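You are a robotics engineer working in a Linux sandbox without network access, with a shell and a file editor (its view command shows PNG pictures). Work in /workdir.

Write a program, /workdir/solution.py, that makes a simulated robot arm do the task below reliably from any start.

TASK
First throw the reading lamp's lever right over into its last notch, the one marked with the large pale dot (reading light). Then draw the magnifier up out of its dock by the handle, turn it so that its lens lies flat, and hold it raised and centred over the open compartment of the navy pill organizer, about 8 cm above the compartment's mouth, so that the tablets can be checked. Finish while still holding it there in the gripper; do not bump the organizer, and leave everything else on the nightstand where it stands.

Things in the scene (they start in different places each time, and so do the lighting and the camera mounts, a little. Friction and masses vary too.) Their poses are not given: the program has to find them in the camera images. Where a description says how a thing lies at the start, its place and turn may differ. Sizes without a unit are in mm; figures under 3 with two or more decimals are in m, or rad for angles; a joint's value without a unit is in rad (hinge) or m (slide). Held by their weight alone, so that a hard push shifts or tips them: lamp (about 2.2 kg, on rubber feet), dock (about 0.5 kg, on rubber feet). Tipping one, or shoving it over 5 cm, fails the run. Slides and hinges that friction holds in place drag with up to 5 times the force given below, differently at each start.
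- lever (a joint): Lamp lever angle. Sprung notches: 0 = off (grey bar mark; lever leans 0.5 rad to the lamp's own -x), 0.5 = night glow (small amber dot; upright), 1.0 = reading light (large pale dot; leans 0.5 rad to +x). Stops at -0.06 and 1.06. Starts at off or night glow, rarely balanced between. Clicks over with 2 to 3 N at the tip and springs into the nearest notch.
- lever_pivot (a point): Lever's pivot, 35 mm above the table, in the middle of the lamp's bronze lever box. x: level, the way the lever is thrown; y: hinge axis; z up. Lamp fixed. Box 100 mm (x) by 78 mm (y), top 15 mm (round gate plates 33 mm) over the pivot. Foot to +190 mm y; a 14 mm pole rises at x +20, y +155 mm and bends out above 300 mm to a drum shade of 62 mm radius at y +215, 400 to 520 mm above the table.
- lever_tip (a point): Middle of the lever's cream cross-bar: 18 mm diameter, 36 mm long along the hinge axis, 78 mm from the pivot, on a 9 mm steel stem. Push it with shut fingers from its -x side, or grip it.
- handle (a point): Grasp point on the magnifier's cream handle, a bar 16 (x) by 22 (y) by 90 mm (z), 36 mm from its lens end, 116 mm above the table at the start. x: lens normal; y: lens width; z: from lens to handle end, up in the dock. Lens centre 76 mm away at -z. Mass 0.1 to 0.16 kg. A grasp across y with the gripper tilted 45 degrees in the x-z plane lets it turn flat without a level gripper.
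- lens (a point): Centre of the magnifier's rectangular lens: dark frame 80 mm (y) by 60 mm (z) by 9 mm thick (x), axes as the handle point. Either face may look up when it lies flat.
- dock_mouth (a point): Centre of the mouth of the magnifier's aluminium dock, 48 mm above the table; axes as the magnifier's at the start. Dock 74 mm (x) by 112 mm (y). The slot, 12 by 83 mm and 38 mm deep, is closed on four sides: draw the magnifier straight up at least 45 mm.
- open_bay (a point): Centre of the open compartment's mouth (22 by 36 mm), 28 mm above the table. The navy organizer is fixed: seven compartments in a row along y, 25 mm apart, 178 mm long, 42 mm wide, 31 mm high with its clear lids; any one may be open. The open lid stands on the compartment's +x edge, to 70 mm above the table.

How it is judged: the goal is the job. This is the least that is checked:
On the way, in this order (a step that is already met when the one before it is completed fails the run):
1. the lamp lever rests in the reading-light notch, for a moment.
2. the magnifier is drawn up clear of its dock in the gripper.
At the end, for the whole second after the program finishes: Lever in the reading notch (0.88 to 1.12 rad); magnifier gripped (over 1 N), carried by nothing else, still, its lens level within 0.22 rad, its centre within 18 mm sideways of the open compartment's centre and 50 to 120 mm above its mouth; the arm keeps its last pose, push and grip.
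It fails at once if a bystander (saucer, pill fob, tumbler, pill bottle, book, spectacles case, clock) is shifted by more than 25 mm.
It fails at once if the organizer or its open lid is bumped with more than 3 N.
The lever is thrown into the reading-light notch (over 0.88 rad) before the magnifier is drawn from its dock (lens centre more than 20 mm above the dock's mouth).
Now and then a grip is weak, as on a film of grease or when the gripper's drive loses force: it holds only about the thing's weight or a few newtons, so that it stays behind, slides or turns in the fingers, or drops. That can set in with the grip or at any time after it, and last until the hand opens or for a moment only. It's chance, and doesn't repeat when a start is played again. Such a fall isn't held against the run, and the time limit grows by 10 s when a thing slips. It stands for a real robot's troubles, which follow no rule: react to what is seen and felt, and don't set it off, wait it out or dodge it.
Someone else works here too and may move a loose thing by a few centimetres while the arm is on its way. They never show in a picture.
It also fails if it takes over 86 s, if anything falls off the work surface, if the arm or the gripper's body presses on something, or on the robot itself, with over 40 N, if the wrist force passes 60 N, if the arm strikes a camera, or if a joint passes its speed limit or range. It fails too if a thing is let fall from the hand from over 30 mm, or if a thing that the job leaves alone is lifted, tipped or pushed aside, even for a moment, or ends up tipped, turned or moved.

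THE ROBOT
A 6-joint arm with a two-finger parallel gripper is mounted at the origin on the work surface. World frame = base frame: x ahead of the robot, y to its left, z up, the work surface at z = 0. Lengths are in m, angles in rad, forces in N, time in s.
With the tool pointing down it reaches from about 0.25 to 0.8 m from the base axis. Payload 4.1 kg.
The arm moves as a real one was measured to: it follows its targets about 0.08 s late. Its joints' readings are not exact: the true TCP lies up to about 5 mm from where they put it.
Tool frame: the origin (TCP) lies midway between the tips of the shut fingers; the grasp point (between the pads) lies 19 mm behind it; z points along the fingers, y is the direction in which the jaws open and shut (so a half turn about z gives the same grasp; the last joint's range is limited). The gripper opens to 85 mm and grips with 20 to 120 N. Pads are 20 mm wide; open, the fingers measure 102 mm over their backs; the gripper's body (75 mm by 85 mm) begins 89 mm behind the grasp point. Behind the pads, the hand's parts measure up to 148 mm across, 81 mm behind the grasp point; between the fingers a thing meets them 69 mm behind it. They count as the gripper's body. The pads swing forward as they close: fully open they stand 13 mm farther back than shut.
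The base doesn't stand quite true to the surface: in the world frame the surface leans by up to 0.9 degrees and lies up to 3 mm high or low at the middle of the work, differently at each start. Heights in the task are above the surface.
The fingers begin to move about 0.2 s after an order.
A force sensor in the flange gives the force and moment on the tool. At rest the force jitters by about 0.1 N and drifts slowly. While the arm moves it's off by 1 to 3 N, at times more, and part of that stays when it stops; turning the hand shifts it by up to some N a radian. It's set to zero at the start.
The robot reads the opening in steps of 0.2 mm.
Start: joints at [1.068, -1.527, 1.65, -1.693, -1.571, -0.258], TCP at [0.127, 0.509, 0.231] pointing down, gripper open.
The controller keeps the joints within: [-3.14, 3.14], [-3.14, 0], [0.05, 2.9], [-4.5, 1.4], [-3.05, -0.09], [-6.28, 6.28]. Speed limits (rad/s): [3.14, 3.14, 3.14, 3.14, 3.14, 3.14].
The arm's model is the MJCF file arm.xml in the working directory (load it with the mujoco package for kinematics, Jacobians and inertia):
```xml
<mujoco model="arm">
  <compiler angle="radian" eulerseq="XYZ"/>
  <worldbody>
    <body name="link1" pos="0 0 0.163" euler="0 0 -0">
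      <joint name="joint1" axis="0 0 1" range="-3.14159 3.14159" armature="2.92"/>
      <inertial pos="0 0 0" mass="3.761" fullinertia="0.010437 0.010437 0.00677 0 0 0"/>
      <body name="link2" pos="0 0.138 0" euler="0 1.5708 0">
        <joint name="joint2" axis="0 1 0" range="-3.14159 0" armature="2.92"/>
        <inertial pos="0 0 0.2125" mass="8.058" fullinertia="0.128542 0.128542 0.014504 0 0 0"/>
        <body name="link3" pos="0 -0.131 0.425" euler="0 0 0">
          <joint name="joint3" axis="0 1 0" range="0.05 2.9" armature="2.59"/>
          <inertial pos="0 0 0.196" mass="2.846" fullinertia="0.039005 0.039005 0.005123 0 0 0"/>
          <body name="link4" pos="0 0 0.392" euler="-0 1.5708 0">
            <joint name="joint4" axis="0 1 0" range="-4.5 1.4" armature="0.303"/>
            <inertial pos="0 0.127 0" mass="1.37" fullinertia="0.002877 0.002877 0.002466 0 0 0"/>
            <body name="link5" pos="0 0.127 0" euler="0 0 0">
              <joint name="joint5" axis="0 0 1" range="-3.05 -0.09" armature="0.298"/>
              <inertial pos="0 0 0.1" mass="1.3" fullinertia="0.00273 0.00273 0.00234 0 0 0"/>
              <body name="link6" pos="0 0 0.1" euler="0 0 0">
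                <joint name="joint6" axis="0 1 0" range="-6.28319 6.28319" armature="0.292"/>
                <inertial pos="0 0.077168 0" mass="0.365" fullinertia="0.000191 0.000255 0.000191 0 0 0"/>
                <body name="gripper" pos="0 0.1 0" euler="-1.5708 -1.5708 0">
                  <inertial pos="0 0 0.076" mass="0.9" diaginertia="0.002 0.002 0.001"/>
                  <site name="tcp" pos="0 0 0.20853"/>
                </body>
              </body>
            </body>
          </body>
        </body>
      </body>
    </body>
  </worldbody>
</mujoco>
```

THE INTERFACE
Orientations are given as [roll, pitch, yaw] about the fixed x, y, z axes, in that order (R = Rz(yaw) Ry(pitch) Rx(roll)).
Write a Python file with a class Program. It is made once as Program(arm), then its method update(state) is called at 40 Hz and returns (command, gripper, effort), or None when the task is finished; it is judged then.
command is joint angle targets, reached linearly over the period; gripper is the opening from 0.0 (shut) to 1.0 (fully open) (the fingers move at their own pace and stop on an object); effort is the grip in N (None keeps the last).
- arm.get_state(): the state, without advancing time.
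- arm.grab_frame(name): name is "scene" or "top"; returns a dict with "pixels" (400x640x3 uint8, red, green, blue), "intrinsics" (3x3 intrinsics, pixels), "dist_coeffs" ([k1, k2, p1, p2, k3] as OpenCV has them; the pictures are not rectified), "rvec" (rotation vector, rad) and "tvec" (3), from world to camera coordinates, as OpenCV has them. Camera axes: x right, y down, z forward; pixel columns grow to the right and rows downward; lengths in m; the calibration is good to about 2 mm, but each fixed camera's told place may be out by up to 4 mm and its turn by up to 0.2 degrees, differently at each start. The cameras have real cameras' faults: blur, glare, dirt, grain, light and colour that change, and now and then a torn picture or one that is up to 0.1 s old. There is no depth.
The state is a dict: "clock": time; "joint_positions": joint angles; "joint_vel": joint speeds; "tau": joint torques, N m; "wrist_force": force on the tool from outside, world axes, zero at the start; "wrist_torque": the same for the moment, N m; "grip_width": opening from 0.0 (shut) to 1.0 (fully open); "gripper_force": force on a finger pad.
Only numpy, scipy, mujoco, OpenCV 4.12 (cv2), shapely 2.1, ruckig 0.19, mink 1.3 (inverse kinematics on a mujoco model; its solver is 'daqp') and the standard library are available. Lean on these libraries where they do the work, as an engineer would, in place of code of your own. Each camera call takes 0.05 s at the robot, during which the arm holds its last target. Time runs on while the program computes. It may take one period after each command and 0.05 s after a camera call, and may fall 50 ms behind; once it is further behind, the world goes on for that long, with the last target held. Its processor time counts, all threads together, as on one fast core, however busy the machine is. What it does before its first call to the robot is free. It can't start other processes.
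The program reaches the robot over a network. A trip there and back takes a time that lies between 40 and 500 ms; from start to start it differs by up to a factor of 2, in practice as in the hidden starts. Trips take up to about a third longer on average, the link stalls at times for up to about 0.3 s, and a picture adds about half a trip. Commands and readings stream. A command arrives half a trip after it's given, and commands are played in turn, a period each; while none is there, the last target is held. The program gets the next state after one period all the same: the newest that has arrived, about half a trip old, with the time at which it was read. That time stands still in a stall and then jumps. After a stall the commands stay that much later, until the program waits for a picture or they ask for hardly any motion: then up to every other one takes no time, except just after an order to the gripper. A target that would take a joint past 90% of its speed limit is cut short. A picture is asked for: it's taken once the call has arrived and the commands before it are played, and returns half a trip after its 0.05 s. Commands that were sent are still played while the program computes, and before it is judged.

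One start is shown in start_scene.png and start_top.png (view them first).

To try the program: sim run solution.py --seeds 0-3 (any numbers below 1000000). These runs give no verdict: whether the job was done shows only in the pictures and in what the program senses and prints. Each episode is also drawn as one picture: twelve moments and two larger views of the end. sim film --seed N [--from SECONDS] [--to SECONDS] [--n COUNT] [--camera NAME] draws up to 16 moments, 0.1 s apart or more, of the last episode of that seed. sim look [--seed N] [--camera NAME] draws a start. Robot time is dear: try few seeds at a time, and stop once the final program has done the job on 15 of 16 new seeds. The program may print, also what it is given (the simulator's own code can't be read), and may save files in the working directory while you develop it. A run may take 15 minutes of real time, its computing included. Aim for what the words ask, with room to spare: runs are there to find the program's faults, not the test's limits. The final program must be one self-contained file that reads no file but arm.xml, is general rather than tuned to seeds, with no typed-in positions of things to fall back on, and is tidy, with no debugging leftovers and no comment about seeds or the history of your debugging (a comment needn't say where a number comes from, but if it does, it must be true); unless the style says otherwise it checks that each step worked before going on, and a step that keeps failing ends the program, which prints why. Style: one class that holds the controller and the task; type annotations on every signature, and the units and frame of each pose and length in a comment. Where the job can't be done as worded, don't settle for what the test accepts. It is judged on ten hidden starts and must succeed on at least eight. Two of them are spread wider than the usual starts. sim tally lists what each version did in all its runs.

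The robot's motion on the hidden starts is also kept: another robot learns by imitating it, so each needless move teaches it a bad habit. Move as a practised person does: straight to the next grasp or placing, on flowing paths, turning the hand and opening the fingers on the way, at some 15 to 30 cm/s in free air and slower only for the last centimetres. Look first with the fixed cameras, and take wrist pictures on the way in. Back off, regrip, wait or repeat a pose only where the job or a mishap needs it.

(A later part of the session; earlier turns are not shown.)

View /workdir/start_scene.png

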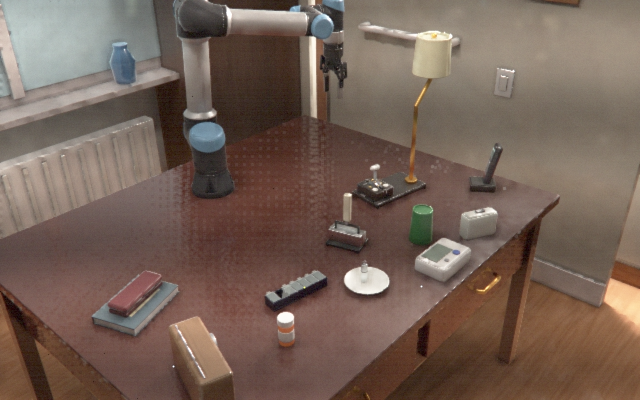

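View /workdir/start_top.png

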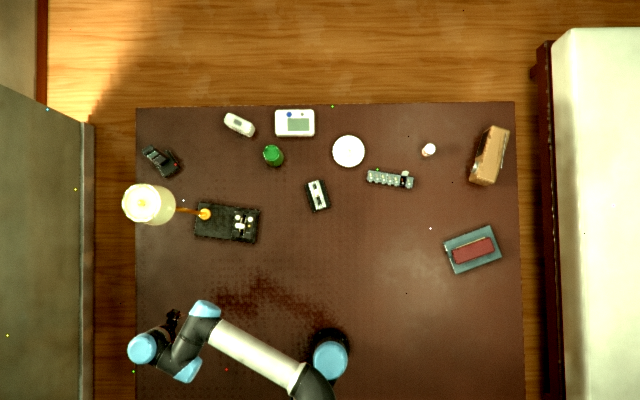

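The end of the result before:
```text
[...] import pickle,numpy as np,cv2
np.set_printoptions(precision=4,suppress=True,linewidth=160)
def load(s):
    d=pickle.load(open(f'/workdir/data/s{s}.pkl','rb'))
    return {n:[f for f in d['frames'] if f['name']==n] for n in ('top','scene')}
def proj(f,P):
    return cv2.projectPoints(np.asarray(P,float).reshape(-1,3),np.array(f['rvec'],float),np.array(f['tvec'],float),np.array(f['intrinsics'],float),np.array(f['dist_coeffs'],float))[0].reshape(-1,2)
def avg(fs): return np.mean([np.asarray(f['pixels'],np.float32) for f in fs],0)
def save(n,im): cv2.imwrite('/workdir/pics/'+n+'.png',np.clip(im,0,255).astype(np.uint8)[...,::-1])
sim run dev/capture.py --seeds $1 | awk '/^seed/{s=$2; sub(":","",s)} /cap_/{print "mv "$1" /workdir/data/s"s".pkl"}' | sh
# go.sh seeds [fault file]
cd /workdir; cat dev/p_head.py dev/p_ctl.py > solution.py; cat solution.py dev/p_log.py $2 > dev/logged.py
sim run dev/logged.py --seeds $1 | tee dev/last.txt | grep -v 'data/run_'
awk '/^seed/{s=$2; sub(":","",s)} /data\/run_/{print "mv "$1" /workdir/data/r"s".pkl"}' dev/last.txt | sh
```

```bash
cd /workdir/dev && cat p_head.py p_ctl.py > sol.py && cat > t9.py <<'E'
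from common import *
import sys,time
from sol import *
cv2.setNumThreads(1)
def best_shift(view,patches,reach=14):
    polygons=outlines(view,patches); first,last=window_round(view,polygons)
    model=render_nominal(polygons,first,last)
    mask=cv2.dilate((model[...,3]>.3).astype(np.uint8),np.ones((5,5),np.uint8))
    crop=cv2.warpAffine(view['image'],np.c_[np.eye(2),reach-first],tuple(last-first+2*reach),borderMode=cv2.BORDER_REPLICATE)
    sc=sum(p*cv2.matchTemplate(band_pass(a,.5,w),band_pass(b,.5,w),cv2.TM_CCORR_NORMED,mask=mask) for p,w,a,b in zip((.7,.3),(3,5),features(crop),features(model)))
    _,b,_,pk=cv2.minMaxLoc(sc); return round(b,2),np.array(pk)-reach
for s in sys.argv[1:]:
    d=load(s); V=[make_view(d[n][:1]) for n in CAMERAS]
    out=[]
    for name,pt,h,Y,sl in (('dock',FULL_DOCK,.05,HALF_TURN,1.2),('lamp',LAMP,.035,FULL_TURN,.5),('org',ORGANIZER,.03,HALF_TURN,.5)):
        G=search(V[0],pt,h,WORK_AREA,Y,5); b=locate(V[:1],pt,G,.6,.01,1e-4)
        out.append((name,round(b[0],2),b[1][:2].round(2).tolist(),*best_shift(V[1],on_table(pt)(b[1]))))
    print(s,*out)
print(V[1]['eye'],V[0]['eye'],V[1]['intrinsics'][0,0],V[0]['intrinsics'][0,0])
E
OMP_NUM_THREADS=1 python t9.py $(seq 0 15) 103 105 107 109 110 114 | sed 's/array//g'
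```

```text
0 ('dock', 0.92, [0.66, 0.04], 0.6, ([-2, -4])) ('lamp', 0.58, [0.63, 0.24], 0.34, ([-1, -4])) ('org', 0.65, [0.48, -0.13], 0.72, ([-2, -3]))
1 ('dock', 0.9, [0.58, -0.24], 0.59, ([-1,  4])) ('lamp', 0.63, [0.56, 0.4], 0.6, ([0, 1])) ('org', 0.62, [0.46, -0.05], 0.5, ([ 9, -7]))
2 ('dock', 0.85, [0.46, -0.2], 0.76, ([-1, -1])) ('lamp', 0.49, [0.56, 0.45], 0.63, ([-2, -3])) ('org', 0.69, [0.6, 0.03], 0.73, ([-1, -2]))
3 ('dock', 0.9, [0.63, 0.16], 0.67, ([0, 0])) ('lamp', 0.58, [0.45, 0.32], 0.48, ([0, 1])) ('org', 0.64, [0.4, -0.21], 0.74, ([0, 2]))
4 ('dock', 0.94, [0.57, 0.16], 0.65, ([ 1, -2])) ('lamp', 0.66, [0.46, 0.31], 0.42, ([ 0, -3])) ('org', 0.67, [0.59, -0.31], 0.75, ([ 1, -2]))
5 ('dock', 0.93, [0.51, 0.06], 0.66, ([-1,  0])) ('lamp', 0.59, [0.66, 0.28], 0.45, ([-1, -1])) ('org', 0.65, [0.48, -0.24], 0.68, ([-4,  3]))
6 ('dock', 0.86, [0.41, -0.23], 0.53, ([ 1, -1])) ('lamp', 0.57, [0.54, 0.23], 0.39, ([ 1, -1])) ('org', 0.59, [0.65, 0.06], 0.6, ([ 1, -1]))
7 ('dock', 0.92, [0.57, -0.27], 0.67, ([ 0, -1])) ('lamp', 0.57, [0.48, 0.35], 0.52, ([ 1, -3])) ('org', 0.62, [0.69, -0.08], 0.73, ([ 1, -2]))
8 ('dock', 0.9, [0.65, 0.08], 0.64, ([2, 3])) ('lamp', 0.61, [0.6, 0.29], 0.33, ([1, 2])) ('org', 0.63, [0.53, -0.34], 0.77, ([2, 2]))
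9 ('dock', 0.81, [0.52, -0.21], 0.65, ([-1, -2])) ('lamp', 0.3, [0.51, 0.36], 0.46, ([-1, -2])) ('org', 0.63, [0.55, 0.16], 0.67, ([-1, -1]))
10 ('dock', 0.93, [0.49, -0.05], 0.72, ([1, 0])) ('lamp', 0.61, [0.51, 0.29], 0.59, ([ 1, -1])) ('org', 0.6, [0.52, -0.22], 0.78, ([-12,   8]))
11 ('dock', 0.83, [0.57, -0.02], 0.73, ([1, 1])) ('lamp', 0.61, [0.44, 0.41], 0.69, ([0, 1])) ('org', 0.6, [0.56, -0.21], 0.75, ([1, 2]))
12 ('dock', 0.91, [0.54, -0.29], 0.67, ([-1,  2])) ('lamp', 0.6, [0.37, 0.32], 0.65, ([0, 3])) ('org', 0.61, [0.59, 0.13], 0.7, ([-1,  3]))
13 ('dock', 0.88, [0.6, 0.07], 0.75, ([-1,  1])) ('lamp', 0.62, [0.63, 0.31], 0.49, ([-1,  0])) ('org', 0.58, [0.57, -0.19], 0.78, ([0, 0]))
14 ('dock', 0.91, [0.56, -0.15], 0.62, ([ 0, -1])) ('lamp', 0.63, [0.56, 0.34], 0.55, ([ 0, -1])) ('org', 0.6, [0.54, 0.05], 0.71, ([1, 0]))
15 ('dock', 0.88, [0.5, -0.35], 0.65, ([0, 3])) ('lamp', 0.54, [0.6, 0.38], 0.54, ([2, 0])) ('org', 0.56, [0.6, 0.14], 0.75, ([2, 1]))
103 ('dock', 0.89, [0.64, -0.3], 0.7, ([-5,  5])) ('lamp', 0.57, [0.6, 0.4], 0.56, ([-3,  3])) ('org', 0.69, [0.56, 0.11], 0.77, ([-3,  3]))
105 ('dock', 0.91, [0.54, -0.3], 0.63, ([-6, -1])) ('lamp', 0.63, [0.59, 0.33], 0.37, ([-5, -2])) ('org', 0.57, [0.43, 0.09], 0.68, ([-5, -2]))
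107 ('dock', 0.93, [0.48, -0.0], 0.3, ([1, 0])) ('lamp', 0.61, [0.64, 0.19], 0.23, ([-13,   5])) ('org', 0.63, [0.61, -0.14], 0.38, ([2, 0]))
109 ('dock', 0.89, [0.47, -0.16], 0.7, ([ 4, -3])) ('lamp', 0.59, [0.49, 0.24], 0.47, ([ 4, -2])) ('org', 0.62, [0.54, 0.0], 0.65, ([ 5, -2]))
110 ('dock', 0.9, [0.58, 0.15], 0.61, ([5, 4])) ('lamp', 0.57, [0.47, 0.36], 0.43, ([5, 3])) ('org', 0.62, [0.82, 0.34], 0.47, ([  1, -12]))
114 ('dock', 0.88, [0.52, 0.1], 0.63, ([ 3, -2])) ('lamp', 0.59, [0.44, 0.26], 0.5, ([ 3, -2])) ('org', 0.66, [0.45, -0.57], 0.41, ([-3,  6]))
[ 1.5559 -1.1242  1.0493] [0.4303 0.0069 1.9566] 605.5 504.2222222222223
```

```bash
cd /workdir/dev && cat p_log.py; ls ../data; python -c "
import pickle
d=pickle.load(open('../data/r101.pkl','rb')); print(d.keys()); print([(type(s), s.keys() if isinstance(s,dict) else len(s)) for s in d['shots'][:2]])"; cat last.txt | grep -E 'seed|lamp at'
```

```text

import pickle
_P = Program
class Program(_P):
    def __init__(self, arm):
        super().__init__(arm); self.log=[]; self.shots=[]; self.notes=[]
    def note(self, t):
        super().note(t); self.notes.append((self.state['clock'],t))
    def look(self, *a, **k):
        v=super().look(*a, **k)
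        self.shots.append(dict(views=[dict(x,image=x['image'].astype(np.uint8)) for x in v],state=self.state,tcp=self.tcp,held=self.held,fallen=self.fallen,lamp=self.lamp,dock=self.dock,org=self.organizer)); return v
    def update(self, state):
        c=super().update(state)
        self.log.append(dict(state,tcp=self.tcp,cmd=self.joints,opening=self.opening))
        if c is None or len(self.log)%4000==0:
            name='/workdir/data/run_%d.pkl'%int(abs(self.shots[0]['views'][0]['camera'][0,3])*1e7); print(name)
            pickle.dump(dict(log=self.log,shots=self.shots,notes=self.notes),open(name,'wb'))
        return c
r0.pkl
r1.pkl
r10.pkl
r11.pkl
r12.pkl
r13.pkl
r14.pkl
r15.pkl
r16.pkl
r17.pkl
r18.pkl
r19.pkl
r2.pkl
r20.pkl
r21.pkl
r22.pkl
r23.pkl
r24.pkl
r25.pkl
r26.pkl
r27.pkl
r3.pkl
r4.pkl
r5.pkl
r6.pkl
r7.pkl
r8.pkl
r9.pkl
s0.pkl
s1.pkl
s10.pkl
s103.pkl
s105.pkl
s107.pkl
s109.pkl
s11.pkl
s110.pkl
s114.pkl
s12.pkl
s13.pkl
s14.pkl
s15.pkl
s2.pkl
s3.pkl
s4.pkl
s5.pkl
s6.pkl
s7.pkl
s8.pkl
s9.pkl
seed 20: ran (32.3 s, 2.3 s of it while the program computed)
      0.5 s  lamp at (481, 273) mm with its lever at 0.5 rad, dock at (617, -11) mm, open compartment at (555, -339) mm
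seed 20 drawn, picture: /workdir/pics/film_59_20.png
Traceback (most recent call last):
  File "<string>", line 3, in <module>
    d=pickle.load(open('../data/r101.pkl','rb')); print(d.keys()); print([(type(s), s.keys() if isinstance(s,dict) else len(s)) for s in d['shots'][:2]])
                  ~~~~^^^^^^^^^^^^^^^^^^^^^^^^^
FileNotFoundError: [Errno 2] No such file or directory: '../data/r101.pkl'
```

```bash
cd /workdir/dev && cat ed.py && cp p_head.py p_head_v75.py && cp p_ctl.py p_ctl_v75.py && cat > t10.py <<'E'
from common import *
import sys,time,os,importlib
S=importlib.import_module(os.environ.get('MOD','sol'))
os.chdir('/workdir')
def views(s):
    if os.path.exists(f'data/s{s}.pkl'):
        d=load(s); st=pickle.load(open('data/r0.pkl','rb'))['shots'][0]['state']
        return d,st
    sh=pickle.load(open(f'data/r{s}.pkl','rb'))['shots'][0]
    d={n:[dict(pixels=v['image'],tvec=v['camera'][:3,3],rvec=cv2.Rodrigues(v['camera'][:3,:3])[0],intrinsics=v['intrinsics'],dist_coeffs=v['distortion'])] for n,v in zip(S.CAMERAS,sh['views'])}
    return d,sh['state']
class Arm:
    def __init__(s,d,st): s.d=d;s.st=st;s.n={'top':0,'scene':0}
    def grab_frame(s,n): s.n[n]+=1; return s.d[n][(s.n[n]-1+int(os.environ.get('FR',0)))%len(s.d[n])]
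    def get_state(s): return s.st
if __name__=='__main__':
  for s in sys.argv[1:]:
    a=Arm(*views(s)); p=S.Program(a); p.note=lambda t:None; t=time.process_time()
    try: p.survey()
    except RuntimeError as e: print(s,'FAIL'); continue
    t=time.process_time()-t
    L=lambda V,pt,pl:'/'.join('%.2f'%S.likeness([v],S.on_table(pt)(pl)) for v in V)
    mm=lambda x:(x*1000).round().astype(int).tolist()
    print(s,'n%d %.2fs'%(a.n['top'],t),'dock',L(p.last_seen['dock'],S.FULL_DOCK,p.dock),mm(p.dock[:3]),'lamp',L(p.last_seen['lamp'],S.LAMP,p.lamp),mm(p.lamp[:3]),'lever %.2f %s'%p.read_lever(p.last_seen['lamp'],(0,.25,.5)),'org',L(p.last_seen['dock'],S.organizer_with(p.bay),p.organizer),mm(p.over_bay(-.028)),round(p.bay/.025))
E
ALL="$(seq 0 27) 103 105 107 109 110 114"; cp sol.py sol75.py; MOD=sol75 OMP_NUM_THREADS=1 python t10.py $ALL | tee old.txt
```

```text
class F:
    def __init__(s,p): s.p='/workdir/dev/'+p; s.s=open(s.p).read()
    def rep(s,a,b):
        assert s.s.count(a)>=1,a
        s.s=s.s.replace(a,b)
    def span(s,a,b,t):
        i=s.s.index(a); j=s.s.index(b,i); s.s=s.s[:i]+t+s.s[j:]
    def save(s): open(s.p,'w').write(s.s)
0 n1 2.02s dock 0.92/0.24 [663, 44, 2] lamp 0.57/0.16 [631, 240, 3] lever 0.48 0.25 org 0.76/0.63 [477, -126, 5] 0
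1 n1 0.97s dock 0.90/0.45 [579, -245, -2] lamp 0.63/0.58 [559, 394, -1] lever 0.72 0 org 0.78/0.57 [469, -105, -1] -2
2 n1 1.02s dock 0.85/0.73 [458, -200, 1] lamp 0.49/0.38 [560, 452, 4] lever 0.64 0 org 0.80/0.76 [599, 4, 3] -1
3 n1 0.72s dock 0.90/0.66 [627, 160, 0] lamp 0.58/0.48 [450, 322, -1] lever 0.69 0 org 0.79/0.80 [403, -260, -2] -2
4 n1 0.97s dock 0.94/0.58 [574, 161, 1] lamp 0.66/0.37 [458, 308, 2] lever 0.55 0.5 org 0.81/0.81 [583, -284, 2] 1
5 n1 1.11s dock 0.93/0.63 [514, 60, 0] lamp 0.59/0.41 [655, 274, 2] lever 0.50 0 org 0.76/0.73 [475, -323, -3] -3
6 n1 0.93s dock 0.86/0.51 [406, -224, 1] lamp 0.57/0.38 [537, 236, 1] lever 0.42 0.5 org 0.75/0.59 [668, 111, 0] 2
7 n1 1.84s dock 0.92/0.66 [565, -271, 1] lamp 0.57/0.04 [483, 349, 0] lever 0.41 0.5 org 0.80/0.65 [694, -73, 2] 0
8 n1 1.01s dock 0.91/0.61 [657, 75, -2] lamp 0.61/0.33 [607, 287, -2] lever 0.64 0.5 org 0.81/0.79 [528, -393, -1] -2
9 n1 0.87s dock 0.81/0.64 [521, -208, 1] lamp 0.34/0.47 [506, 356, 2] lever 0.51 0 org 0.71/0.77 [551, 140, 1] -1
10 n1 0.65s dock 0.93/0.72 [488, -46, 0] lamp 0.61/0.57 [509, 287, 3] lever 0.77 0 org 0.81/0.86 [519, -320, -1] -2
11 n1 1.00s dock 0.84/0.72 [571, -23, -1] lamp 0.61/0.67 [439, 406, -1] lever 0.72 0 org 0.54/0.85 [567, -238, -2] -1
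12 n1 1.13s dock 0.91/0.66 [537, -293, -2] lamp 0.60/0.32 [374, 321, -1] lever 0.68 0 org 0.75/0.75 [590, 49, -2] -3
13 n1 0.94s dock 0.87/0.73 [600, 63, -1] lamp 0.62/0.48 [630, 302, 1] lever 0.53 0 org 0.76/0.81 [586, -143, 1] 2
14 n1 0.97s dock 0.91/0.60 [563, -146, 0] lamp 0.63/0.53 [563, 338, 1] lever 0.70 0 org 0.78/0.76 [540, 28, 0] -1
15 n1 0.99s dock 0.88/0.60 [505, -351, -2] lamp 0.54/0.38 [601, 379, 2] lever 0.63 0.5 org 0.58/0.86 [598, 66, 0] -3
16 n1 0.98s dock 0.89/0.66 [467, -209, 1] lamp 0.60/0.71 [418, 222, 1] lever 0.69 0.5 org 0.74/0.82 [568, 135, 0] 1
17 n1 0.96s dock 0.94/0.55 [479, -71, -2] lamp 0.61/0.25 [551, 262, 2] lever 0.55 0 org 0.77/0.86 [475, -323, -3] -1
18 n1 1.06s dock 0.91/0.67 [400, -208, -1] lamp 0.51/0.63 [388, 295, 0] lever 0.66 0.5 org 0.83/0.79 [600, -2, 0] 2
19 n1 0.96s dock 0.92/0.67 [591, 32, 1] lamp 0.66/0.41 [530, 345, 3] lever 0.34 0.5 org 0.83/0.76 [599, -263, 0] -2
20 n1 0.92s dock 0.94/0.72 [617, -12, 0] lamp 0.68/0.55 [481, 273, -2] lever 0.65 0.5 org 0.84/0.71 [555, -340, 1] 0
21 n1 0.90s dock 0.89/0.61 [493, -130, 1] lamp 0.47/0.66 [498, 434, 1] lever 0.64 0 org 0.76/0.87 [488, 88, 1] 1
22 n1 1.13s dock 0.85/0.50 [435, -284, 1] lamp 0.59/0.34 [479, 341, 0] lever 0.48 0.25 org 0.81/0.31 [539, 8, 0] -1
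23 n1 1.74s dock 0.86/0.45 [629, -200, 1] lamp 0.54/0.41 [522, 403, 0] lever 0.55 0.5 org 0.81/0.65 [565, -6, 1] -2
24 n1 1.15s dock 0.90/0.65 [484, -57, -3] lamp 0.60/0.55 [601, 383, 2] lever 0.30 0.5 org 0.80/0.82 [533, -287, -4] 0
25 n1 0.80s dock 0.90/0.65 [570, 89, -2] lamp 0.57/0.65 [455, 365, 0] lever 0.76 0 org 0.75/0.83 [556, -157, -1] 3
26 n1 0.99s dock 0.91/0.67 [456, -144, -1] lamp 0.62/0.64 [513, 345, 0] lever 0.47 0.5 org 0.83/0.84 [505, 3, 0] -1
27 n1 1.53s dock 0.92/0.70 [480, -215, 0] lamp 0.58/0.12 [613, 251, 3] lever 0.63 0.5 org 0.72/0.47 [546, 50, 0] 3
103 n6 8.83s dock 0.90/-0.11 [635, -296, 2] lamp 0.57/-0.06 [594, 399, 0] lever 0.43 0.5 org 0.79/0.45 [561, 86, -9] -1
105 n3 3.62s dock 0.90/0.09 [537, -299, -1] lamp 0.63/0.14 [587, 329, 2] lever 0.24 0 org 0.52/0.45 [425, 107, 4] 1
107 n1 1.33s dock 0.93/0.30 [478, -3, 0] lamp 0.61/0.21 [643, 185, 0] lever 0.31 0.5 org 0.76/0.42 [624, -163, -1] -1
109 n6 11.69s dock 0.90/-0.19 [475, -159, 0] lamp 0.61/0.08 [493, 239, 0] lever 0.55 0 org 0.69/0.29 [529, 55, -1] 2
110 FAIL
114 n6 10.82s dock 0.89/-0.10 [525, 97, 0] lamp 0.59/0.12 [439, 262, 0] lever 0.64 0 org 0.64/0.51 [537, -262, 4] 0
```

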